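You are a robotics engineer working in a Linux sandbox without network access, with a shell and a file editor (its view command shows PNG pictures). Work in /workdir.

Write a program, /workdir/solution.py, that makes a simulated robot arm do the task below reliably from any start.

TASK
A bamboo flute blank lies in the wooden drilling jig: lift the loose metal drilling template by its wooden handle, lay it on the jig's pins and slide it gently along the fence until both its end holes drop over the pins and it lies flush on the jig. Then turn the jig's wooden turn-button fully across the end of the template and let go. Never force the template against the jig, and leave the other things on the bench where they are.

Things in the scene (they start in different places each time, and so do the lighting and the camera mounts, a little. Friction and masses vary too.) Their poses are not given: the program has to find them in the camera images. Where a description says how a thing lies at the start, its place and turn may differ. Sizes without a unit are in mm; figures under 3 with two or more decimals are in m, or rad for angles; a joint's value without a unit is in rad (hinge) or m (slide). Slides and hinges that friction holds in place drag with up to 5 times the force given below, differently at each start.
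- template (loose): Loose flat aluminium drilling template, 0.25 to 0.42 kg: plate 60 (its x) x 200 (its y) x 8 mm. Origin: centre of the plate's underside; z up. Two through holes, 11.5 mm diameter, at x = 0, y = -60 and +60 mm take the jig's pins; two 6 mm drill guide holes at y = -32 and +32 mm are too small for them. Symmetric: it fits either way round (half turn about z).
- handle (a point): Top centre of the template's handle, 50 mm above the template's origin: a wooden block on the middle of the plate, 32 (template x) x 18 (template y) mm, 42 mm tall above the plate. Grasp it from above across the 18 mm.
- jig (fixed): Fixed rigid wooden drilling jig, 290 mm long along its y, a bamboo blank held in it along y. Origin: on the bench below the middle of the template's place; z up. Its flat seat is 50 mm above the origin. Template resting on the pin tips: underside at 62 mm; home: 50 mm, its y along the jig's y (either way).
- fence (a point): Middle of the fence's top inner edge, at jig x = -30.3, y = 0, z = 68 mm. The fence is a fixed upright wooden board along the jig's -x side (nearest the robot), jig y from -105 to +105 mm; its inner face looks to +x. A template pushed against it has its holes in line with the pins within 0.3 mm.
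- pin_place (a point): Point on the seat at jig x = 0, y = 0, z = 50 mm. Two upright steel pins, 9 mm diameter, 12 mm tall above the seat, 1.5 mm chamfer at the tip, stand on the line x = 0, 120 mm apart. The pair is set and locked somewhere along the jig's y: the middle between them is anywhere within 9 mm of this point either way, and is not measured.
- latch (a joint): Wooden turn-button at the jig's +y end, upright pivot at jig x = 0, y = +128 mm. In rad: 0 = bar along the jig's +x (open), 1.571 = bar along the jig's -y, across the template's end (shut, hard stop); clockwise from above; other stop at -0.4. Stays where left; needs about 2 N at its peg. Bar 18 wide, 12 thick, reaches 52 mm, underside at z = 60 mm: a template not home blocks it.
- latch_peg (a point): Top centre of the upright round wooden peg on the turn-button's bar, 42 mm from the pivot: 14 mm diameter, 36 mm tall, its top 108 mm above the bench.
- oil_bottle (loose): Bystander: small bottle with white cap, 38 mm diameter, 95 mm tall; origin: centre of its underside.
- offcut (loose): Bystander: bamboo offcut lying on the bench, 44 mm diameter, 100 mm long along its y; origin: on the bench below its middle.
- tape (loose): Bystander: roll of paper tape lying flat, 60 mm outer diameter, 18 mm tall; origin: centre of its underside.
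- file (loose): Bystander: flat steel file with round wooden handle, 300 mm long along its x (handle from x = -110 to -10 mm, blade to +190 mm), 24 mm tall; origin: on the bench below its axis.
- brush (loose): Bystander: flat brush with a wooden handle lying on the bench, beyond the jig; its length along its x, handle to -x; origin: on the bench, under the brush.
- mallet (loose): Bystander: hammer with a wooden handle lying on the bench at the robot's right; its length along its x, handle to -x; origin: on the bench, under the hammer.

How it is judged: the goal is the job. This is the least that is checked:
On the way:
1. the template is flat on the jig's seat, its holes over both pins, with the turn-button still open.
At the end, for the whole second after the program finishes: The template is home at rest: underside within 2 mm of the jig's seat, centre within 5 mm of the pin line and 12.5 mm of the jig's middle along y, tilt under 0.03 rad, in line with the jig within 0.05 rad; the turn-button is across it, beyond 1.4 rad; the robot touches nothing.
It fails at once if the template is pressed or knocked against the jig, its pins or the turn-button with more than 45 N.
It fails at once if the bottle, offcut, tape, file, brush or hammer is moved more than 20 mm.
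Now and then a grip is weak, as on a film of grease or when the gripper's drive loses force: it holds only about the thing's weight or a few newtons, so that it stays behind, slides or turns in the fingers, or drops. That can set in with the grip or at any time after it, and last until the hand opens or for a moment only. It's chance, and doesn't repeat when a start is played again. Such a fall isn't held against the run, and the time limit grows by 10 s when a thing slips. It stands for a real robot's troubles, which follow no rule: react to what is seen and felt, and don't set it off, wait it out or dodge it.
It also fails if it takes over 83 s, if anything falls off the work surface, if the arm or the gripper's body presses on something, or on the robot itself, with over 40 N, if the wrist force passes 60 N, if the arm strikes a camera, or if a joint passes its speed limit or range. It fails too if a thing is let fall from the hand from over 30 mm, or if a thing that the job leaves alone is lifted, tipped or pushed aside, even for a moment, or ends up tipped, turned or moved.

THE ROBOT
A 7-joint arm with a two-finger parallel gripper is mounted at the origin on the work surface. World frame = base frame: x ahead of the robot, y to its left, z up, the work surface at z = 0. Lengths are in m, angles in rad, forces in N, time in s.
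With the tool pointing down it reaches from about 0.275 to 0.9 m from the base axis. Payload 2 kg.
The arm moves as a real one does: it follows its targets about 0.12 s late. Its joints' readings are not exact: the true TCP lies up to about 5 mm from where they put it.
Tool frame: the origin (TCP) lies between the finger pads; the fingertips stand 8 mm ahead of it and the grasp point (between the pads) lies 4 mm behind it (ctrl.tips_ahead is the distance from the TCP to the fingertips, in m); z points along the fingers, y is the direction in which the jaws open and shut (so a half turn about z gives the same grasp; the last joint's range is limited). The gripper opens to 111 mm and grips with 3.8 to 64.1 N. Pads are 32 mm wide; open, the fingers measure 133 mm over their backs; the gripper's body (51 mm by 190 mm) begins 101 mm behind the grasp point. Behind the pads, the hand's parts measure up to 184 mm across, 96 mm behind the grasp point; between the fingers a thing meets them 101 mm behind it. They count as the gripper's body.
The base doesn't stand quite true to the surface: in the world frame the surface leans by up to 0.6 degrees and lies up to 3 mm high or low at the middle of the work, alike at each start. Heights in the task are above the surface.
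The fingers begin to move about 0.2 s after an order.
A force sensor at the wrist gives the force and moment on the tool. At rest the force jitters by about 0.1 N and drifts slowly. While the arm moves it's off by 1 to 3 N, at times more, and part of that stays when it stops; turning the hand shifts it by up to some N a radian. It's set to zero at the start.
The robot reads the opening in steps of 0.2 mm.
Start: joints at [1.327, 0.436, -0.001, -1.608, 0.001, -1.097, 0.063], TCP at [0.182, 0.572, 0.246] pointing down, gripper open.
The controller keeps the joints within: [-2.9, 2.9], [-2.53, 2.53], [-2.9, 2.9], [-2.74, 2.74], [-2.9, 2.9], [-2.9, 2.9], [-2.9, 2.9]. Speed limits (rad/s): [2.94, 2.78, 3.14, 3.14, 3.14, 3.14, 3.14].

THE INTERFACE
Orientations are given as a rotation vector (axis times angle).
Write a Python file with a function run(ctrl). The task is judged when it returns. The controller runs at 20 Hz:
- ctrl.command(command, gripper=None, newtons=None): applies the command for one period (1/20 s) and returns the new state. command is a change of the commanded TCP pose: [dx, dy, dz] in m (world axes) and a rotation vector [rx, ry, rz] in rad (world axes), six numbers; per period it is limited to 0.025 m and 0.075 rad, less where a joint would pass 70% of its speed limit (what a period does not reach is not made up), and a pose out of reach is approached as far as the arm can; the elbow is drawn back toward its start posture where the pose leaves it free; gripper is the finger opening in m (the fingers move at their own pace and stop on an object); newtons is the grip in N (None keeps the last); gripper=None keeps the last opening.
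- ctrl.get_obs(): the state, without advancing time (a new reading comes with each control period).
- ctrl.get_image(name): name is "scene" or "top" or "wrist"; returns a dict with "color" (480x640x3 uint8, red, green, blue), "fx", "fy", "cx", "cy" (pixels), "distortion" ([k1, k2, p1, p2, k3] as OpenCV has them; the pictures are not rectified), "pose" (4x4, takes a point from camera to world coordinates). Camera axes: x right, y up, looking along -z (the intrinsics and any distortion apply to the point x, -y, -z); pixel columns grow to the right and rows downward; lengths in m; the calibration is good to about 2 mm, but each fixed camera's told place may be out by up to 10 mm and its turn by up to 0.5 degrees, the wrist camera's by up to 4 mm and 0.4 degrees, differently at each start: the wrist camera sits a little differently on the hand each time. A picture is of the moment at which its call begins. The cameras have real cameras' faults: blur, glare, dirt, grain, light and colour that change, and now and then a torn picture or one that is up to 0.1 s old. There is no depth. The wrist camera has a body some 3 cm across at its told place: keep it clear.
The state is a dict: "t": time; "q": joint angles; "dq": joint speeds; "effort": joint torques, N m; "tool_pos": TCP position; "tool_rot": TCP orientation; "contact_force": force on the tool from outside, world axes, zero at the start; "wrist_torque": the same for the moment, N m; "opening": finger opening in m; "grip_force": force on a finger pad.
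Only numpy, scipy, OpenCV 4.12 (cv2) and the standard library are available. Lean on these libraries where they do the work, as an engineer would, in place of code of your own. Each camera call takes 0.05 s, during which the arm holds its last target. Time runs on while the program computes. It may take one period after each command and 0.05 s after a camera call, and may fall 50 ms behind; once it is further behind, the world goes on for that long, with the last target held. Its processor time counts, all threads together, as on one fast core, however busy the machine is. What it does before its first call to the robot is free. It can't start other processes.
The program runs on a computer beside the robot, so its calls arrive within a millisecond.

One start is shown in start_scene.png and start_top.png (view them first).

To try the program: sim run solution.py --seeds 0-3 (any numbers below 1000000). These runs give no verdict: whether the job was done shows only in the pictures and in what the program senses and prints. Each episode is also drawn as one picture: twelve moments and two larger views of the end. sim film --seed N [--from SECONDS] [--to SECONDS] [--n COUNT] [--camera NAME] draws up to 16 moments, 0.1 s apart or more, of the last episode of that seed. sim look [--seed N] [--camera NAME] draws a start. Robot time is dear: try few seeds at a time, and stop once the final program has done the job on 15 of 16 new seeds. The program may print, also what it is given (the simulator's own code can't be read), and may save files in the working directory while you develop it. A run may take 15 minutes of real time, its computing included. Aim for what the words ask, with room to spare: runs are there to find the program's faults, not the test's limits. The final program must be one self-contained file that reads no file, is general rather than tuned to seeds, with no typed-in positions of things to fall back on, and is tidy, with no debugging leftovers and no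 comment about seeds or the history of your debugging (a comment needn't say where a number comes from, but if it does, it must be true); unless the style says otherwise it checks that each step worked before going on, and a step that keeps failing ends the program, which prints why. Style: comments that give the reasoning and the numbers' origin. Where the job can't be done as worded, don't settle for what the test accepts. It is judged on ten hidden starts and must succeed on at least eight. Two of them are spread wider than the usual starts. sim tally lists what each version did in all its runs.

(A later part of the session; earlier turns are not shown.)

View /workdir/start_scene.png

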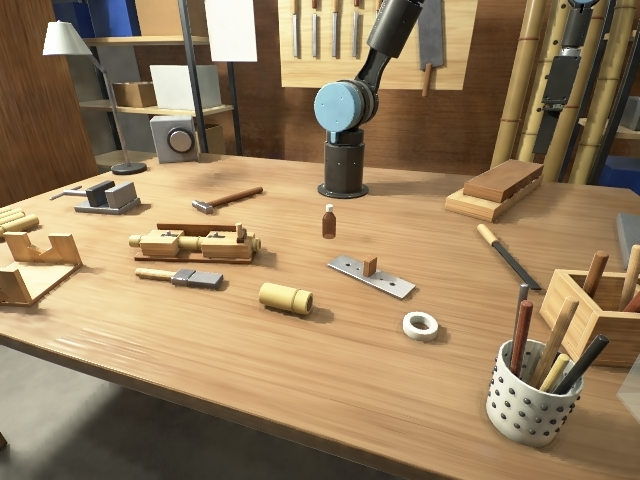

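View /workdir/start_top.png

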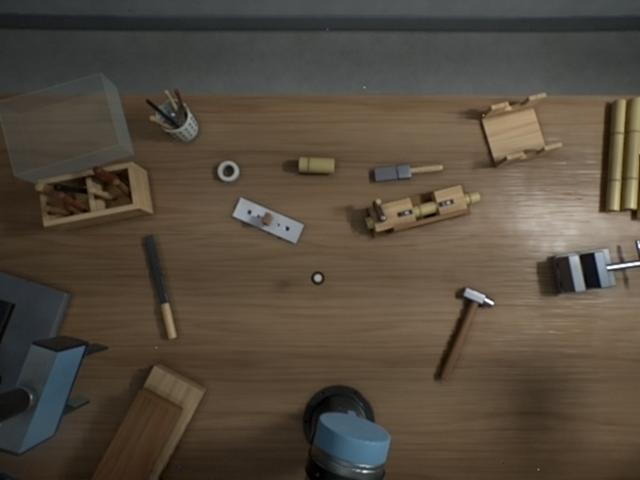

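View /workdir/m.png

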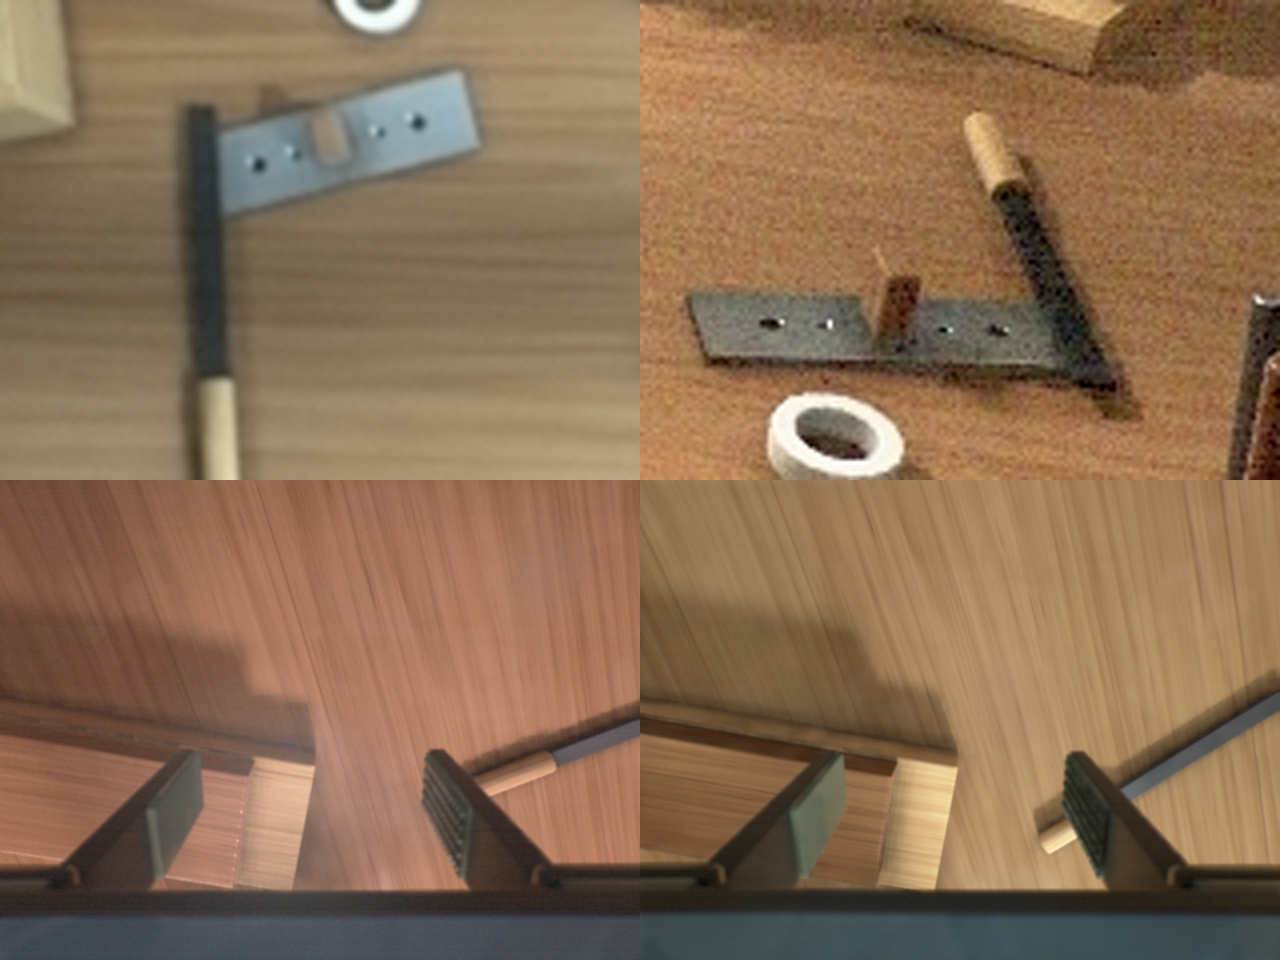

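```bash
cd /workdir; cat > vis.py <<'E'
import cv2
import numpy as np
from scipy.optimize import least_squares
from scipy.spatial.transform import Rotation

MM = 1e-3

# ---------------------------------------------------------------- geometry
# From the task's description.
PLATE_HALF = np.array([30, 100]) * MM
PLATE_THICK = 8 * MM
HANDLE_HALF = np.array([16, 9]) * MM
HANDLE_TOP = 50 * MM
HOLES = [(y * MM, d * MM / 2) for y, d in ((-60, 11.5), (-32, 6), (32, 6), (60, 11.5))]
SEAT_Z = 50 * MM
PIN_TIP_Z = 62 * MM
PIN_Y = 60 * MM
PIN_RANGE = 9 * MM
PIVOT = np.array([0, 128, 0]) * MM
PEG_ARM, PEG_RADIUS, PEG_TOP = 42 * MM, 7 * MM, 108 * MM
BAR_HALF, BAR_TOP = 9 * MM, 72 * MM
LATCH_SHUT = 1.571
# Measured in wrist pictures rectified onto the seat (jig frame; x0, x1, y0, y1 in mm): the
# two pale seat blocks and the dark slots in which the pins' steel carriages are locked.
SEAT_BLOCKS = [(-30, 40, 35, 149), (-30, 40, -114, -35)]
PIN_SLOTS = [(-6.7, 6.7, 38.3, 81.7), (-6.7, 6.7, -81.7, -38.3)]
CARRIAGE_HALF = 10.7 * MM


def pose(position, rotation=None):
    """4x4 transform from a position and a scipy Rotation."""
    T = np.eye(4)
    T[:3, 3] = position
    if rotation is not None:
        T[:3, :3] = rotation.as_matrix()
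    return T


def flat(x=0.0, y=0.0, z=0.0, yaw=0.0):
    return pose([x, y, z], Rotation.from_euler("z", yaw))


def apply(T, points):
    return np.asarray(points) @ T[:3, :3].T + T[:3, 3]


def yaw_of(T):
    return np.arctan2(T[1, 0], T[0, 0])


def tilt_of(T):
    return np.arccos(np.clip(abs(T[2, 2]), 0, 1))


def wrap(angle):
    return (angle + np.pi) % (2 * np.pi) - np.pi


inv = np.linalg.inv


# ------------------------------------------------------------------ vision
class View:
    """One picture as two channels that keep their contrast when the light changes:
    log brightness, and log(blue / red), which tells grey metal from wood even in shadow."""

    def __init__(self, image):
        self.camera = np.array(image["pose"])
        self.focal = np.array([image["fx"], image["fy"]])
        self.centre = np.array([image["cx"], image["cy"]])
        self.distortion = image["distortion"]
        # The offset keeps the grain of dark places from swamping the logarithm.
        rgb = np.log(cv2.GaussianBlur(image["color"].astype(np.float32), (0, 0), 0.7) + 12)
        self.channels = cv2.merge([rgb.mean(axis=2), rgb[..., 2] - rgb[..., 0]])

    def pixels(self, points):
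        """World points to pixels (cv2.projectPoints is too slow for whole grids)."""
        p = apply(inv(self.camera), points)
        x, y = p[..., 0] / -p[..., 2], p[..., 1] / p[..., 2]
        k1, k2, p1, p2, k3 = self.distortion
        r = x * x + y * y
        radial = 1 + r * (k1 + r * (k2 + r * k3))
        xy = np.stack([x * radial + 2 * p1 * x * y + p2 * (r + 2 * x * x),
                       y * radial + 2 * p2 * x * y + p1 * (r + 2 * y * y)], axis=-1)
        return xy * self.focal + self.centre

    def at_pixels(self, pixels):
        return cv2.remap(self.channels, pixels.astype(np.float32), None, cv2.INTER_LINEAR,
                         borderMode=cv2.BORDER_REPLICATE)

    def at(self, points):
        """Both channels at a (rows, columns, 3) array of world points."""
        return self.at_pixels(self.pixels(points))


def grid(half_x, half_y, step):
    nx, ny = round(half_x / step), round(half_y / step)
    x, y = np.mgrid[-nx:nx + 1, -ny:ny + 1] * step
    return np.stack([x, y, np.zeros_like(x)], axis=-1)


class Sketch:
    """A rough top view of a thing, painted from rectangles, to correlate pictures with."""

    def __init__(self, half, height, weights, rectangles):
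        self.half, self.height = np.array(half) * MM, height
        self.weights, self.rectangles = weights, rectangles

    def paint(self, step):
        x, y, _ = np.moveaxis(grid(*self.half, step) / MM, -1, 0)
        patch = np.zeros(x.shape + (2,), np.float32)
        for (x0, x1, y0, y1), colour in self.rectangles:
            inside = np.minimum(np.minimum(x - x0, x1 - x), np.minimum(y - y0, y1 - y))
            cover = np.clip(inside * MM / step + 0.5, 0, 1)[..., None]
            patch += cover * (colour - patch)
        return cv2.GaussianBlur(patch, (0, 0), 0.7)

    def search(self, view, around, reach, yaws, step):
        """Level poses within `reach` of the pose `around` that look like the sketch, as up
        to three (score, pose), best first and at distinct places."""
        patch = self.paint(step)
        size = reach + np.hypot(*self.half)
        x, y, z = around[:3, 3]
        plan = view.at(grid(size, size, step) + [x, y, z + self.height])
        middle = plan.shape[0] // 2
        margin = round(reach / step)
        rows, columns = np.array(patch.shape[:2]) + 2 * margin
        found = []
        for yaw in yaws:
            c, s = np.cos(yaw), np.sin(yaw)
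            turn = np.array([[c, s], [-s, c]])
            shift = middle - turn @ [columns // 2, rows // 2]
            turned = cv2.warpAffine(plan, np.c_[turn, shift], (columns, rows),
                                    flags=cv2.INTER_LINEAR | cv2.WARP_INVERSE_MAP,
                                    borderMode=cv2.BORDER_REPLICATE)
            score = sum(w * cv2.matchTemplate(turned[..., i], patch[..., i], cv2.TM_CCOEFF_NORMED)
                        for i, w in enumerate(self.weights) if w)
            _, best, _, (column, row) = cv2.minMaxLoc(score)
            offset = flat((row - margin) * step, (column - margin) * step)
            found.append((best, flat(x, y, z, yaw) @ offset))
        distinct = []
        for score, T in sorted(found, key=lambda f: -f[0]):
            if all(np.linalg.norm(T[:3, 3] - U[:3, 3]) > 60 * MM for _, U in distinct):
                distinct.append((score, T))
        return distinct[:3]


# Colours are (brightness, greyness) against the bench's; only their pattern matters.
TEMPLATE_SKETCH = Sketch((45, 115), PLATE_THICK, (0, 1), [
    ((-30, 30, -100, 100), (0, 1)), ((-16, 16, -9, 9), (0, 0))])
JIG_SKETCH = Sketch((52, 165), SEAT_Z, (0.7, 0.3), [
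    ((-42, 46, -120, 150), (-0.5, 0)), ((-16, 16, -155, 165), (0.2, -0.1)),
    *[(block, (0.4, 0)) for block in SEAT_BLOCKS],
    *[(slot, (-0.6, 0.6)) for slot in PIN_SLOTS],
    ((-9, 52, 119, 137), (-0.5, 0.2))])
E
cat > t1.py <<'E'
from vis import *
import pickle,time
L,IM=pickle.load(open('d/p1.pkl','rb'));top=IM[0];O=[]
for s in range(1,31):
    im=dict(top);c=cv2.imread(f'd/top_{s}.png');im['color']=c[...,::-1].copy();t=time.process_time();v=View(im)
    a=TEMPLATE_SKETCH.search(v,flat(.55,.1),.4,np.radians(np.arange(-90,90,6)),.004)
    b=JIG_SKETCH.search(v,flat(.55,0),.35,np.radians(np.arange(-60,61,4)),.004)
    print(s,'%.2f'%(time.process_time()-t),np.round([x[0] for x in a],2),np.round([x[0] for x in b],2),a[0][1][:2,3].round(2),b[0][1][:2,3].round(2),round(yaw_of(b[0][1]),2))
    for T,z,(x0,x1,y0,y1) in ((a[0][1],.008,(-30,30,-100,100)),(b[0][1],.05,(-30,40,-114,149))):
        p=v.pixels(apply(T,np.array([[x0,y0,z*1e3],[x0,y1,z*1e3],[x1,y1,z*1e3],[x1,y0,z*1e3]])*MM));cv2.polylines(c,[np.int32(p*16)],True,(0,255,0),1,cv2.LINE_AA,4)
    O.append(c[130:330,170:510])
cv2.imwrite('m.png',np.vstack([np.hstack(O[k:k+5]) for k in range(0,30,5)]))
E
python3 t1.py
```

View /workdir/m.png

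```text
1 0.11 [0.93 0.53 0.53] [0.58 0.39 0.34] [0.42 0.25] [0.58 0.01] 0.28
2 0.10 [0.94 0.54 0.51] [0.46 0.29 0.29] [0.53 0.29] [ 0.5  -0.15] -0.28
3 0.10 [0.92 0.54 0.51] [0.52 0.29 0.28] [0.62 0.11] [ 0.61 -0.22] 0.0
4 0.10 [0.95 0.56 0.55] [0.42 0.31 0.3 ] [0.53 0.13] [ 0.5  -0.16] -0.28
5 0.10 [0.94 0.53 0.52] [0.55 0.3  0.29] [0.42 0.16] [ 0.54 -0.18] -0.14
6 0.10 [0.93 0.54 0.48] [0.4  0.31 0.29] [0.46 0.21] [ 0.54 -0.14] -0.07
7 0.09 [0.95 0.55 0.55] [0.43 0.32 0.28] [0.51 0.16] [ 0.64 -0.09] -0.21
8 0.09 [0.94 0.62 0.6 ] [0.52 0.35 0.32] [0.45 0.14] [ 0.65 -0.18] 0.14
9 0.09 [0.94 0.55 0.53] [0.47 0.29 0.28] [0.48 0.28] [ 0.65 -0.23] 0.21
10 0.09 [0.95 0.59 0.53] [0.41 0.33 0.3 ] [0.48 0.18] [ 0.54 -0.18] -0.28
11 0.09 [0.93 0.65 0.6 ] [0.43 0.32 0.31] [0.4  0.09] [ 0.5  -0.24] -0.28
12 0.10 [0.93 0.57 0.47] [0.45 0.38 0.28] [0.55 0.28] [ 0.45 -0.02] -0.21
13 0.10 [0.94 0.57 0.55] [0.57 0.35 0.32] [0.52 0.24] [ 0.6  -0.22] -0.14
14 0.09 [0.89 0.6  0.56] [0.49 0.28 0.28] [0.6  0.37] [ 0.7  -0.19] 0.21
15 0.10 [0.95 0.58 0.5 ] [0.5  0.32 0.32] [0.46 0.17] [ 0.52 -0.19] -0.28
16 0.10 [0.92 0.57 0.56] [0.41 0.38 0.29] [0.56 0.27] [ 0.47 -0.05] -0.07
17 0.10 [0.92 0.58 0.56] [0.45 0.34 0.29] [0.62 0.23] [ 0.62 -0.16] -0.14
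18 0.10 [0.93 0.59 0.56] [0.47 0.35 0.32] [0.62 0.19] [ 0.52 -0.1 ] -0.28
19 0.10 [0.95 0.59 0.51] [0.43 0.39 0.33] [0.41 0.16] [ 0.54 -0.04] -0.28
20 0.10 [0.94 0.48 0.47] [0.51 0.3  0.29] [0.45 0.22] [ 0.59 -0.08] 0.0
21 0.10 [0.94 0.56 0.52] [0.38 0.33 0.32] [0.53 0.22] [ 0.54 -0.18] -0.28
22 0.11 [0.91 0.58 0.5 ] [0.39 0.33 0.33] [0.5  0.14] [ 0.64 -0.13] 0.07
23 0.10 [0.95 0.58 0.48] [0.4  0.39 0.31] [0.6  0.24] [ 0.57 -0.19] -0.28
24 0.10 [0.95 0.57 0.51] [0.43 0.36 0.34] [0.54 0.13] [ 0.49 -0.11] -0.07
25 0.10 [0.93 0.62 0.57] [0.5  0.3  0.27] [0.58 0.31] [ 0.46 -0.25] -0.07
26 0.10 [0.93 0.56 0.55] [0.57 0.32 0.32] [0.46 0.24] [ 0.41 -0.19] -0.07
27 0.10 [0.93 0.52 0.52] [0.34 0.34 0.34] [0.45 0.29] [ 0.57 -0.22] -0.14
28 0.10 [0.93 0.58 0.56] [0.42 0.29 0.27] [0.41 0.21] [ 0.56 -0.01] -0.28
29 0.10 [0.93 0.54 0.5 ] [0.41 0.28 0.28] [0.5  0.26] [ 0.53 -0.05] -0.14
30 0.10 [0.92 0.54 0.51] [0.43 0.32 0.28] [0.42 0.16] [ 0.43 -0.23] 0.07
```

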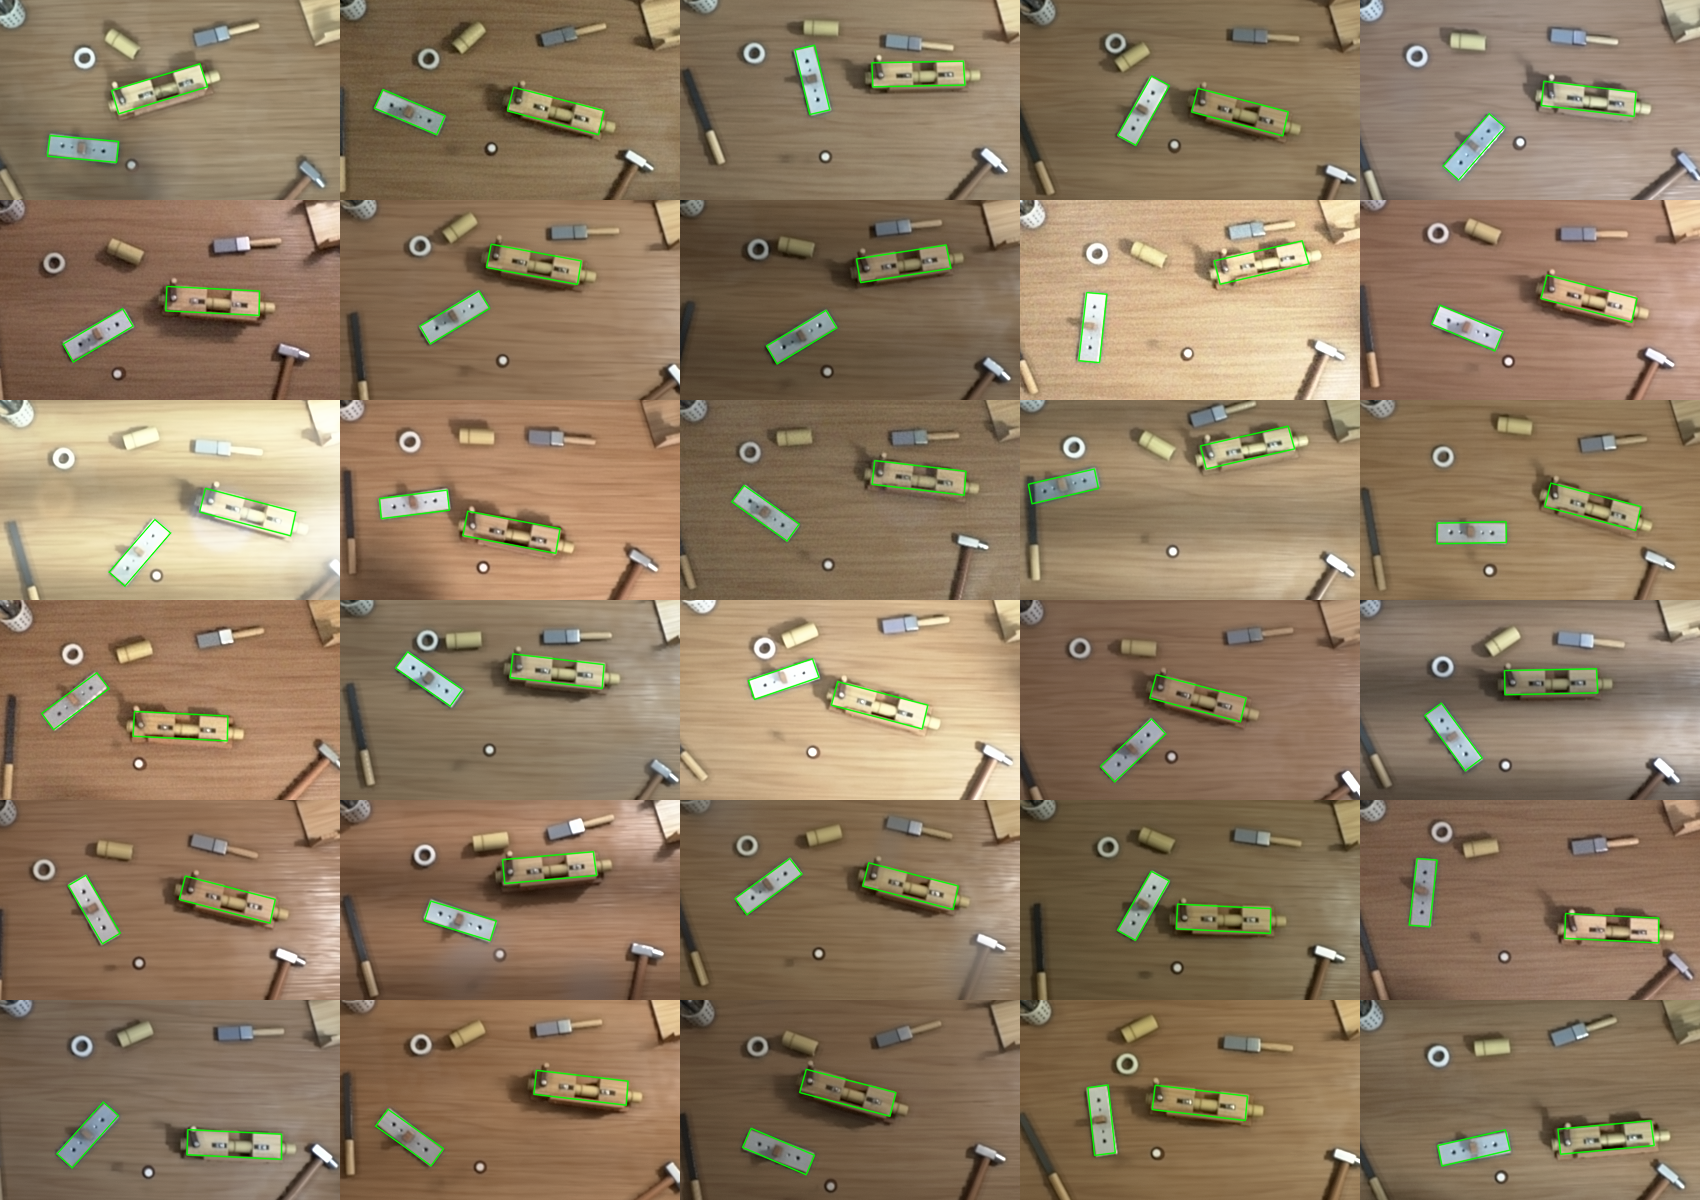

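```bash
cd /workdir; cat > t2.py <<'E'
from vis import *
import pickle,time
L,IM=pickle.load(open('d/p1.pkl','rb'));top=IM[0];A=[]
for s in range(1,31):
    im=dict(top);c=cv2.imread(f'd/top_{s}.png');im['color']=c[...,::-1].copy();v=View(im)
    T=JIG_SKETCH.search(v,flat(.55,0),.35,np.radians(np.arange(-60,61,4)),.004)[0][1]
    T=JIG_SKETCH.search(v,T,.01,yaw_of(T)+np.radians(np.arange(-4,4,.5)),.002)[0][1]
    a=v.at(apply(T,grid(.08,.21,.001)+[0,0,.05]));A.append(a-np.median(a,axis=(0,1)))
m=np.mean(A,0)[::-1,::-1]
cv2.imwrite('m.png',cv2.resize(np.vstack([m[...,0]*200+128,m[...,1]*300+128,np.std(A,0)[::-1,::-1,0]*600]),None,fx=3,fy=3))
np.set_printoptions(precision=2,suppress=True,linewidth=200)
for x in range(60,-61,-10):print(x,m[80-x,30::15,0])
for x in range(60,-61,-10):print(x,m[80-x,30::15,1])
print(210-np.arange(30,421,15))
E
python3 t2.py
```

View /workdir/m.png

```text
60 [-0.18 -0.16 -0.16 -0.03 -0.01 -0.14 -0.13 -0.1  -0.04 -0.03 -0.02 -0.02 -0.06 -0.07 -0.07 -0.07 -0.06 -0.02  0.03  0.04  0.06  0.07  0.07  0.07  0.07  0.07  0.09]
50 [-0.19 -0.2  -0.21 -0.19 -0.17 -0.25 -0.24 -0.21 -0.1  -0.08 -0.07 -0.09 -0.17 -0.19 -0.19 -0.19 -0.17 -0.13 -0.04 -0.02  0.03  0.06  0.08  0.08  0.07  0.08  0.1 ]
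40 [-0.23 -0.3  -0.41 -0.47 -0.09  0.06  0.09  0.1   0.11  0.13 -0.16 -0.16 -0.24 -0.32 -0.31  0.05  0.05  0.06  0.08  0.09 -0.05  0.04  0.08  0.09  0.08  0.08  0.09]
30 [-0.33 -0.5  -0.53 -0.53 -0.02  0.23  0.28  0.28  0.28  0.29 -0.12 -0.09 -0.21 -0.44 -0.44  0.36  0.36  0.36  0.36  0.36 -0.06  0.    0.06  0.08  0.09  0.08  0.08]
20 [-0.46 -0.64 -0.57 -0.54 -0.08  0.22  0.28  0.28  0.28  0.28 -0.31 -0.28 -0.44 -0.73 -0.59  0.35  0.35  0.36  0.36  0.37 -0.25 -0.07  0.02  0.06  0.08  0.07  0.07]
10 [-0.55 -0.34 -0.37 -0.41  0.06  0.21  0.27  0.11  0.19  0.18  0.07 -0.02  0.11  0.07 -0.13  0.26  0.29  0.29  0.36  0.36 -0.01  0.06  0.11  0.05  0.09  0.06  0.1 ]
0 [-0.6  -0.18 -0.2  -0.51 -0.05  0.22  0.27 -0.44  0.02 -0.2   0.29  0.16  0.34  0.33  0.2  -0.37  0.11 -0.18  0.37  0.36  0.32  0.3   0.37  0.02  0.06  0.05  0.1 ]
-10 [-0.56 -0.26 -0.09  0.01  0.15  0.21  0.23  0.18  0.21  0.2   0.09 -0.01  0.16  0.16 -0.04  0.25  0.29  0.27  0.36  0.37  0.26  0.28  0.34  0.02  0.08  0.07  0.11]
-20 [-0.47 -0.65 -0.08  0.2   0.18  0.13  0.08  0.08  0.08  0.11 -0.75 -0.78 -0.82 -0.87 -0.66  0.21  0.21  0.22  0.24  0.33 -0.2  -0.05  0.03  0.04  0.09  0.08  0.06]
-30 [-0.37 -0.69 -0.36 -0.18 -0.24 -0.25 -0.05 -0.05 -0.04 -0.03 -0.11 -0.1  -0.1  -0.11 -0.09  0.01  0.    0.02  0.04  0.15 -0.26 -0.11  0.02  0.06  0.09  0.07  0.08]
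-40 [-0.27 -0.5  -0.46 -0.57 -0.76 -0.52 -0.31 -0.29 -0.27 -0.26 -0.24 -0.23 -0.22 -0.2  -0.19 -0.18 -0.16 -0.15 -0.13 -0.03 -0.06 -0.01  0.06  0.09  0.09  0.07  0.1 ]
-50 [-0.18 -0.27 -0.38 -0.42 -0.46 -0.46 -0.49 -0.49 -0.48 -0.48 -0.48 -0.49 -0.48 -0.49 -0.47 -0.45 -0.41 -0.36 -0.28 -0.18 -0.07  0.04  0.09  0.1   0.07  0.09  0.12]
-60 [-0.11 -0.16 -0.23 -0.27 -0.26 -0.28 -0.31 -0.34 -0.33 -0.34 -0.34 -0.33 -0.34 -0.34 -0.32 -0.3  -0.24 -0.14 -0.08 -0.06  0.02  0.05  0.09  0.09  0.06  0.07  0.12]
60 [-0.04 -0.03 -0.03  0.01  0.01 -0.03 -0.02 -0.02 -0.01 -0.02 -0.01 -0.01 -0.01 -0.01 -0.01 -0.01 -0.    0.    0.01  0.01  0.02  0.02  0.02  0.02  0.03  0.03  0.03]
50 [-0.03 -0.02 -0.01 -0.01 -0.02 -0.06 -0.07 -0.06 -0.04 -0.04 -0.03 -0.02 -0.03 -0.02 -0.02 -0.03 -0.04 -0.03 -0.01 -0.01  0.01  0.02  0.02  0.03  0.03  0.04  0.04]
40 [-0.02 -0.02 -0.03 -0.03  0.03  0.01  0.01  0.01  0.01  0.01 -0.09 -0.07 -0.07 -0.06 -0.06  0.02  0.01  0.01  0.01  0.   -0.04  0.02  0.03  0.03  0.03  0.03  0.04]
30 [-0.02 -0.05 -0.02  0.02  0.07  0.04  0.04  0.04  0.04  0.04 -0.09 -0.06 -0.06 -0.1  -0.13  0.09  0.08  0.08  0.08  0.08 -0.05  0.02  0.03  0.03  0.03  0.03  0.03]
20 [-0.04 -0.09 -0.03  0.07  0.08  0.04  0.04  0.05  0.06  0.05 -0.19 -0.13 -0.19 -0.29 -0.22  0.1   0.09  0.09  0.08  0.08 -0.15 -0.01  0.01  0.02  0.03  0.03  0.03]
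10 [-0.05  0.    0.01  0.17  0.18  0.04  0.05  0.09  0.16  0.11 -0.   -0.04  0.01  0.02 -0.03  0.15  0.18  0.14  0.09  0.08 -0.05 -0.    0.    0.01  0.03  0.03  0.04]
0 [-0.07  0.04  0.01  0.06  0.12  0.04  0.06 -0.01  0.24  0.08  0.08  0.01  0.06  0.07  0.07  0.08  0.28  0.11  0.11  0.08  0.06  0.06  0.08 -0.01  0.02  0.03  0.04]
-10 [-0.06  0.01  0.01  0.05  0.07  0.03  0.04  0.1   0.14  0.11  0.02 -0.02  0.04  0.05  0.01  0.16  0.2   0.16  0.11  0.09  0.05  0.06  0.08 -0.    0.03  0.03  0.04]
-20 [-0.04 -0.11  0.02  0.05  0.04  0.02 -0.01  0.01  0.01  0.02 -0.37 -0.37 -0.38 -0.38 -0.27  0.08  0.08  0.08  0.07  0.08 -0.13 -0.02 -0.01  0.01  0.03  0.03  0.04]
-30 [-0.03 -0.11 -0.07 -0.07 -0.08 -0.1  -0.05 -0.06 -0.05 -0.04 -0.05 -0.03 -0.03 -0.02 -0.03 -0.02 -0.02 -0.02 -0.01  0.02 -0.12 -0.01  0.02  0.02  0.03  0.03  0.03]
-40 [-0.03 -0.07 -0.09 -0.18 -0.26 -0.16 -0.14 -0.14 -0.13 -0.12 -0.1  -0.1  -0.09 -0.08 -0.09 -0.09 -0.08 -0.08 -0.08 -0.03 -0.02  0.01  0.03  0.03  0.03  0.03  0.04]
-50 [-0.03 -0.03 -0.07 -0.08 -0.07 -0.1  -0.15 -0.15 -0.15 -0.14 -0.14 -0.15 -0.15 -0.15 -0.15 -0.15 -0.13 -0.13 -0.1  -0.05 -0.02  0.02  0.03  0.03  0.02  0.03  0.05]
-60 [-0.02 -0.02 -0.03 -0.04 -0.03 -0.04 -0.05 -0.05 -0.05 -0.05 -0.05 -0.05 -0.05 -0.06 -0.05 -0.05 -0.04 -0.01 -0.    0.    0.02  0.02  0.04  0.03  0.02  0.03  0.05]
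[ 180  165  150  135  120  105   90   75   60   45   30   15    0  -15  -30  -45  -60  -75  -90 -105 -120 -135 -150 -165 -180 -195 -210]
[ WARN:0@3.340] global loadsave.cpp:1063 imwrite_ Unsupported depth image for selected encoder is fallbacked to CV_8U.
```

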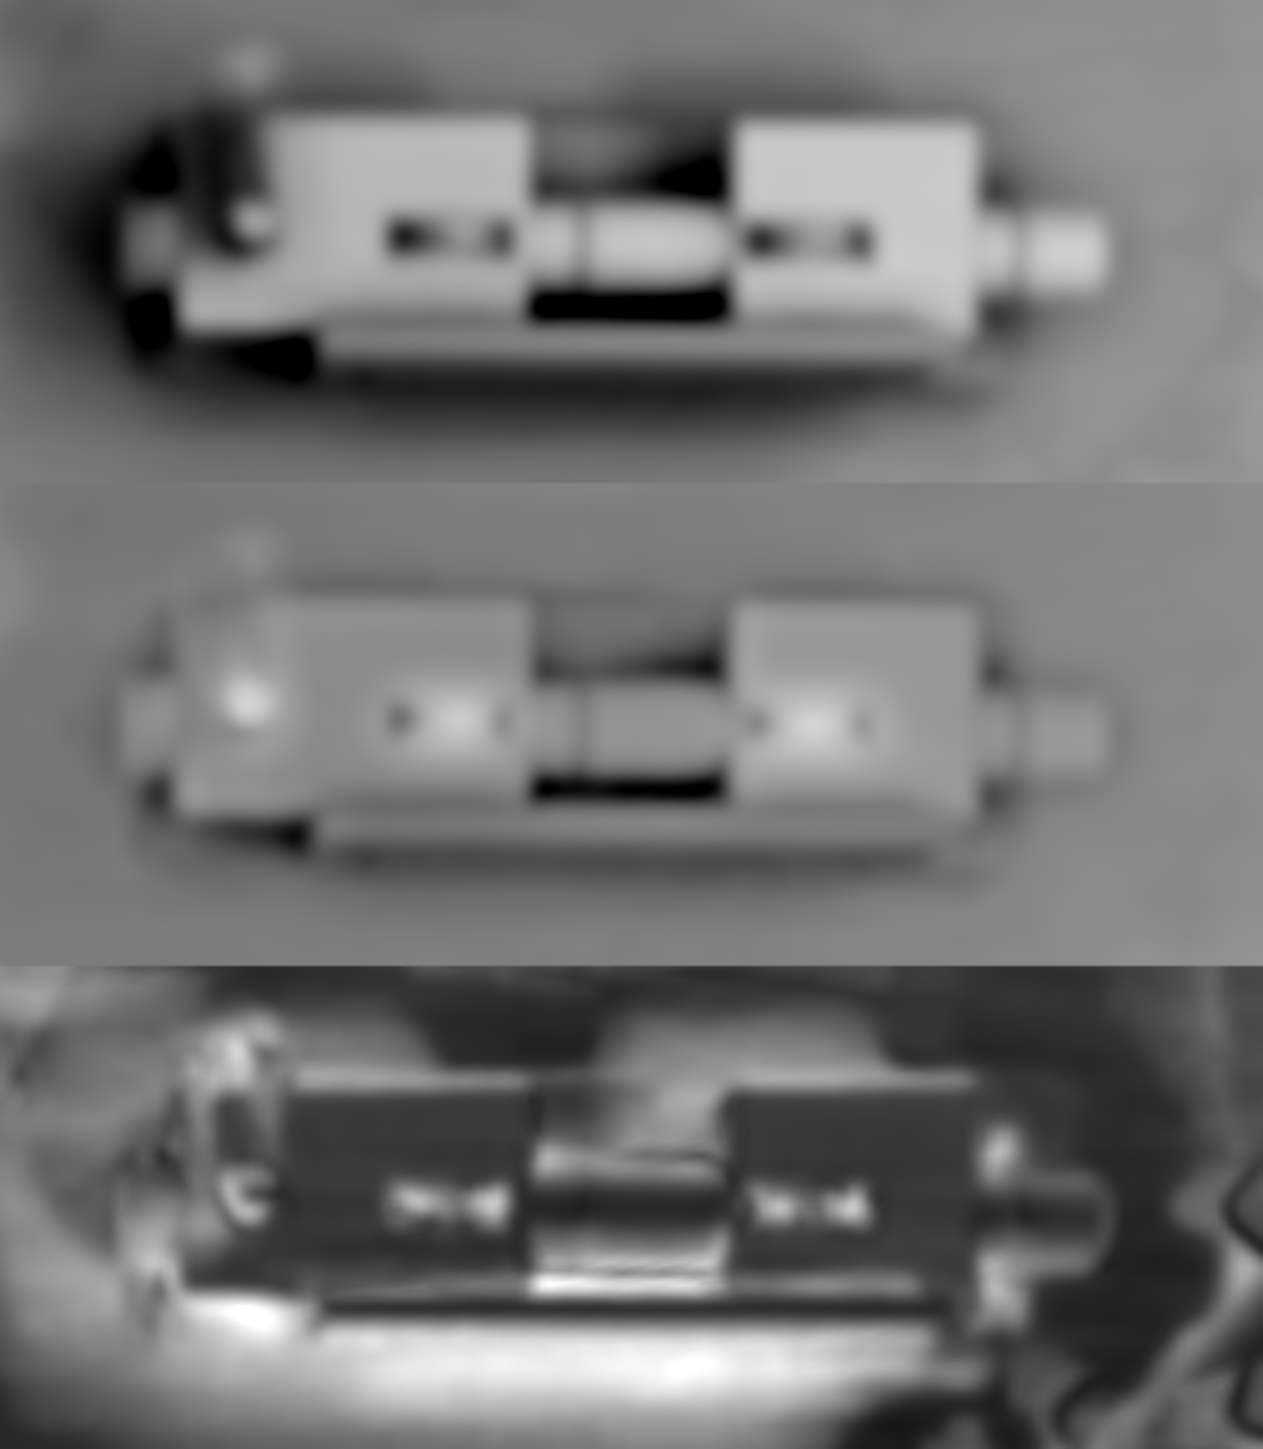

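```bash
cd /workdir; python3 - <<'E'
s=open('vis.py').read()
s=s[:s.index('JIG_SKETCH = ')]+'''JIG_SKETCH = Sketch((52, 170), SEAT_Z, (1, 0), [
    ((-52, 46, -122, 170), (-0.45, 0)),                # dark base and its shadow
    ((-42, -30, -105, 105), (-0.1, 0)),                # fence
    ((-16, 13, -155, 165), (0.2, 0)),                  # bamboo blank
    *[(block, (0.3, 0)) for block in SEAT_BLOCKS],
    *[(slot, (-0.35, 0)) for slot in PIN_SLOTS],
    ((-6, 46, 122, 146), (-0.5, 0))])                  # open turn-button


def edge(start, end, normal, z, colour):
    """Rows of (point, direction, outward normal, colour) every 4 mm along a straight edge
    whose ends are given in mm. `colour` weighs the outward steps in brightness and greyness."""
    start, end = np.array([*start, 0]) * MM, np.array([*end, 0]) * MM
    length = np.linalg.norm(end - start)
    count = max(3, round(length / (4 * MM)))
    along = (end - start) / length
    return [[*(start + along * s + [0, 0, z]), *normal, 0, *colour]
            for s in np.linspace(2.5 * MM, length - 2.5 * MM, count)]


def outline(rectangle, z, colour):
    x0, x1, y0, y1 = rectangle
    return (edge((x0, y0), (x0, y1), (-1, 0), z, colour) + edge((x1, y0), (x1, y1), (1, 0), z, colour)
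            + edge((x0, y0), (x1, y0), (0, -1), z, colour) + edge((x0, y1), (x1, y1), (0, 1), z, colour))


def circle(y, radius, z, colour):
    angles = np.linspace(0, 2 * np.pi, round(radius / MM * 4), endpoint=False)
    return [[radius * c, y + radius * s, z, c, s, 0, *colour]
            for c, s in zip(np.cos(angles), np.sin(angles))]


# Colour: weights of (brightness step, its size whatever the sign, greyness step).
BRIGHTER, DARKER, OFF_METAL, ONTO_METAL = (1, 0, 0), (-1, 0, 0), (0, 0.7, -1.5), (0, 0.7, 1.5)
JIG_EDGES = np.array(
    [row for slot in PIN_SLOTS for row in outline(slot, SEAT_Z, BRIGHTER)]
    + edge((40, 35), (40, 105), (1, 0), SEAT_Z, DARKER)
    + edge((40, -114), (40, -35), (1, 0), SEAT_Z, DARKER)
    + [row for y, n in ((35, -1), (-35, 1), (-114, -1))
       for row in edge((17, y), (40, y), (0, n), SEAT_Z, DARKER)])
TEMPLATE_EDGES = np.array(
    outline((-30, 30, -100, 100), PLATE_THICK, OFF_METAL)
    + [row for y, r in HOLES for row in circle(y, r, PLATE_THICK, BRIGHTER)]
    + outline((-16, 16, -9, 9), HANDLE_TOP, ONTO_METAL))


def find_edges(view, T, edges, reach):
    """Look up to `reach` pixels to either side of each model edge point for the real edge.
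    Returns the pixels found, the normals in the picture and the edges' strengths."""
    points, normals, colour = edges[:, :3], edges[:, 3:6], edges[:, 6:]
    pixel = view.pixels(apply(T, points))
    along = view.pixels(apply(T, points + np.cross([0, 0, MM], normals))) - pixel
    along /= np.linalg.norm(along, axis=1, keepdims=True)
    outward = view.pixels(apply(T, points + MM * normals)) - pixel
    normal = outward - along * np.sum(outward * along, axis=1, keepdims=True)
    normal /= np.linalg.norm(normal, axis=1, keepdims=True)
    offsets = np.arange(-reach - 1, reach + 1.01, 0.25)
    line = pixel[:, None] + offsets[:, None] * normal[:, None]
    profile = sum(view.at_pixels(line + k * along[:, None]) for k in (-1, 0, 1)) / 3
    step = profile[:, 8:] - profile[:, :-8]             # across two pixels, the blur's width
    strength = (colour[:, :1] * step[..., 0] + colour[:, 1:2] * abs(step[..., 0])
                + colour[:, 2:] * step[..., 1])
    offsets = offsets[4:-4]
    best = np.argmax(strength * (1 - 0.3 * (offsets / reach) ** 2), axis=1)
    return pixel + offsets[best, None] * normal, normal, strength[np.arange(len(best)), best]


def fit_edges(view, T, edges, tilt_spread, reaches=(8, 5, 3, 3)):
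    """Refine the pose T until the model's edges lie on the picture's. The tilt is held to
    its first value within about `tilt_spread`. Returns the pose and which points agree."""
    start, x = T, np.zeros(6)

    def moved(x):
        return start @ pose(x[:3] * MM, Rotation.from_rotvec(x[3:] * 0.01))

    for reach in reaches:
        found, normal, strength = find_edges(view, moved(x), edges, reach)
        weight = np.clip(strength / 0.15, 0, 1)

        def miss(x):
            return np.sum((view.pixels(apply(moved(x), edges[:, :3])) - found) * normal, axis=1)

        def cost(x):
            # Cauchy loss on the edges only, so that stray ones count little.
            scale = reach / 4
            robust = np.sign(m := miss(x)) * scale * np.sqrt(np.log1p((m / scale) ** 2))
            return np.r_[weight * robust, x[3:5] * 0.01 / tilt_spread, x * 0.01]

        x = least_squares(cost, x, method="lm", xtol=1e-3, ftol=1e-3).x
    return moved(x), (abs(miss(x)) < 1.5) & (strength > 0.05)


def pin_shift(view, jig):
    """How far along the jig the pins are set: the pale carriages' place in their dark slots."""
    step = 0.25 * MM
    strip = grid(4 * MM, 21 * MM, step)
    profile = sum(view.at(apply(jig, strip + [0, y, SEAT_Z]))[..., 0].mean(axis=0)
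                  for y in (-PIN_Y, PIN_Y))
    y = strip[0, :, 1]
    shifts = np.arange(-PIN_RANGE - MM, PIN_RANGE + MM, step / 2)

    def rise(at):
        return np.interp(at + 0.7 * MM, y, profile) - np.interp(at - 0.7 * MM, y, profile)

    return shifts[np.argmax(rise(shifts - CARRIAGE_HALF) - rise(shifts + CARRIAGE_HALF))]


def latch_frame(jig, angle):
    """Frame on the pivot with x along the bar; the joint counts clockwise."""
    return jig @ flat(*PIVOT, -angle)


def latch_angle(view, jig):
    """The angle at which a dark bar with a pale peg top on it best fits the picture."""
    along = np.linspace(13 * MM, 36 * MM, 12)
    rim = np.linspace(0, 2 * np.pi, 24, endpoint=False)

    def sides(half):
        return [[x, s * half, BAR_TOP] for x in along for s in (-1, 1)]

    def ring(radius):
        return [[PEG_ARM + radius * np.cos(a), radius * np.sin(a), PEG_TOP] for a in rim]

    probes = np.array([sides(BAR_HALF + 2.5 * MM), sides(BAR_HALF - 2.5 * MM),
                       ring(PEG_RADIUS - 2 * MM), ring(PEG_RADIUS + 2 * MM)])
    angles = np.arange(-0.5, LATCH_SHUT + 0.15, 0.01)
    scores = [view.at(apply(latch_frame(jig, a), probes))[..., 0].mean(axis=1) @ [1, -1, 1, -1]
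              for a in angles]
    return angles[np.argmax(scores)], max(scores)
'''
open('vis.py','w').write(s)
E
python3 t1.py | cut -c1-60
cat > t3.py <<'E'
from vis import *
import pickle,time
np.set_printoptions(precision=4,suppress=True)
L,IM=pickle.load(open('d/p1.pkl','rb'));O=[]
for i in range(1,7):
    v=View(IM[i]);t=time.process_time()
    if i<5:
        s,T=JIG_SKETCH.search(v,flat(.57,.02),.025,.28+np.radians(np.arange(-6,6.1,1.5)),.0015)[0];E=JIG_EDGES
    else:
        s,T=TEMPLATE_SKETCH.search(v,flat(.42,.25),.025,-.1+np.radians(np.arange(-8,8.1,2)),.002)[0];E=TEMPLATE_EDGES
    T,ok=fit_edges(v,T,E,.005 if i<5 else .1)
    print(i,s,ok.mean(),T[:3,3],Rotation.from_matrix(T[:3,:3]).as_euler('xyz'),time.process_time()-t)
    if i<5:print(pin_shift(v,T),latch_angle(v,T))
    c=cv2.resize(IM[i]['color'][...,::-1],None,fx=2,fy=2)
    for p,k in zip(v.pixels(apply(T,E[:,:3])),ok):cv2.circle(c,np.int32((p*2+.5)*16),16,(0,255,0) if k else (0,0,255),-1,cv2.LINE_AA,4)
    O.append(c[200:600,200:1100])
cv2.imwrite('m.png',np.vstack([np.hstack(O[k:k+2]) for k in range(0,6,2)]))
E
python3 t3.py
```

View /workdir/m.png

```text
1 0.09 [0.93 0.53 0.53] [0.7  0.49 0.46] [0.42 0.25] [0.58 0
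2 0.09 [0.94 0.54 0.51] [0.82 0.45 0.43] [0.53 0.29] [ 0.51 
3 0.09 [0.92 0.54 0.51] [0.84 0.47 0.45] [0.62 0.11] [ 0.61 
4 0.08 [0.95 0.56 0.55] [0.75 0.45 0.44] [0.53 0.13] [ 0.5  
5 0.08 [0.94 0.53 0.52] [0.71 0.44 0.42] [0.42 0.16] [ 0.54 
6 0.08 [0.93 0.54 0.48] [0.76 0.49 0.39] [0.46 0.21] [ 0.54 
7 0.08 [0.95 0.55 0.55] [0.78 0.45 0.41] [0.51 0.16] [ 0.65 
8 0.08 [0.94 0.62 0.6 ] [0.85 0.49 0.47] [0.45 0.14] [ 0.65 
9 0.08 [0.94 0.55 0.53] [0.7  0.44 0.42] [0.48 0.28] [ 0.65 
10 0.08 [0.95 0.59 0.53] [0.77 0.51 0.43] [0.48 0.18] [ 0.54
11 0.09 [0.93 0.65 0.6 ] [0.75 0.49 0.42] [0.4  0.09] [ 0.5 
12 0.08 [0.93 0.57 0.47] [0.57 0.45 0.42] [0.55 0.28] [ 0.45
13 0.08 [0.94 0.57 0.55] [0.83 0.52 0.43] [0.52 0.24] [ 0.6 
14 0.08 [0.89 0.6  0.56] [0.64 0.44 0.44] [0.6  0.37] [ 0.69
15 0.08 [0.95 0.58 0.5 ] [0.74 0.48 0.46] [0.46 0.17] [ 0.52
16 0.09 [0.92 0.57 0.56] [0.61 0.46 0.43] [0.56 0.27] [ 0.47
17 0.08 [0.92 0.58 0.56] [0.77 0.53 0.47] [0.62 0.23] [ 0.63
18 0.09 [0.93 0.59 0.56] [0.73 0.42 0.42] [0.62 0.19] [ 0.52
19 0.09 [0.95 0.59 0.51] [0.77 0.47 0.45] [0.41 0.16] [ 0.55
20 0.08 [0.94 0.48 0.47] [0.78 0.47 0.45] [0.45 0.22] [ 0.59
21 0.09 [0.94 0.56 0.52] [0.73 0.48 0.4 ] [0.53 0.22] [ 0.54
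22 0.08 [0.91 0.58 0.5 ] [0.69 0.43 0.43] [0.5  0.14] [ 0.64
23 0.09 [0.95 0.58 0.48] [0.74 0.47 0.45] [0.6  0.24] [ 0.58
24 0.08 [0.95 0.57 0.51] [0.78 0.47 0.44] [0.54 0.13] [ 0.49
25 0.09 [0.93 0.62 0.57] [0.71 0.42 0.42] [0.58 0.31] [ 0.46
26 0.09 [0.93 0.56 0.55] [0.76 0.48 0.42] [0.46 0.24] [ 0.41
27 0.08 [0.93 0.52 0.52] [0.72 0.44 0.43] [0.45 0.29] [ 0.57
28 0.08 [0.93 0.58 0.56] [0.75 0.51 0.43] [0.41 0.21] [ 0.56
29 0.08 [0.93 0.54 0.5 ] [0.77 0.46 0.43] [0.5  0.26] [ 0.54
30 0.08 [0.92 0.54 0.51] [0.54 0.42 0.38] [0.42 0.16] [ 0.43
1 0.5604954957962036 0.9099099099099099 [ 0.5892 -0.006  -0.0013] [-0.0019 -0.0004  0.2565] 0.03446629400000001
-0.0029999999999999957 (np.float64(-0.1499999999999997), np.float64(0.5230059623718262))
2 0.5595282912254333 0.9369369369369369 [ 0.5892 -0.0055 -0.0018] [-0.0051 -0.0006  0.2581] 0.032935465
-0.003249999999999996 (np.float64(-0.1699999999999997), np.float64(0.4587855339050293))
3 0.577302098274231 0.9459459459459459 [ 0.589  -0.0053 -0.002 ] [-0.0043 -0.0021  0.2569] 0.03590768199999994
-0.003249999999999996 (np.float64(-0.1599999999999997), np.float64(0.44026613235473633))
4 0.5460423231124878 0.9279279279279279 [ 0.5887 -0.005  -0.0023] [-0.0025  0.0014  0.2566] 0.035457442000000006
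-0.003499999999999996 (np.float64(-0.17999999999999972), np.float64(0.9600338935852051))
5 0.9359664916992188 1.0 [ 0.4292  0.241  -0.0002] [ 0.0014  0.0106 -0.1604] 0.021940392999999947
6 0.926457941532135 0.9776785714285714 [ 0.4291  0.2411 -0.0009] [-0.0015  0.0461 -0.1597] 0.022903302000000014
```

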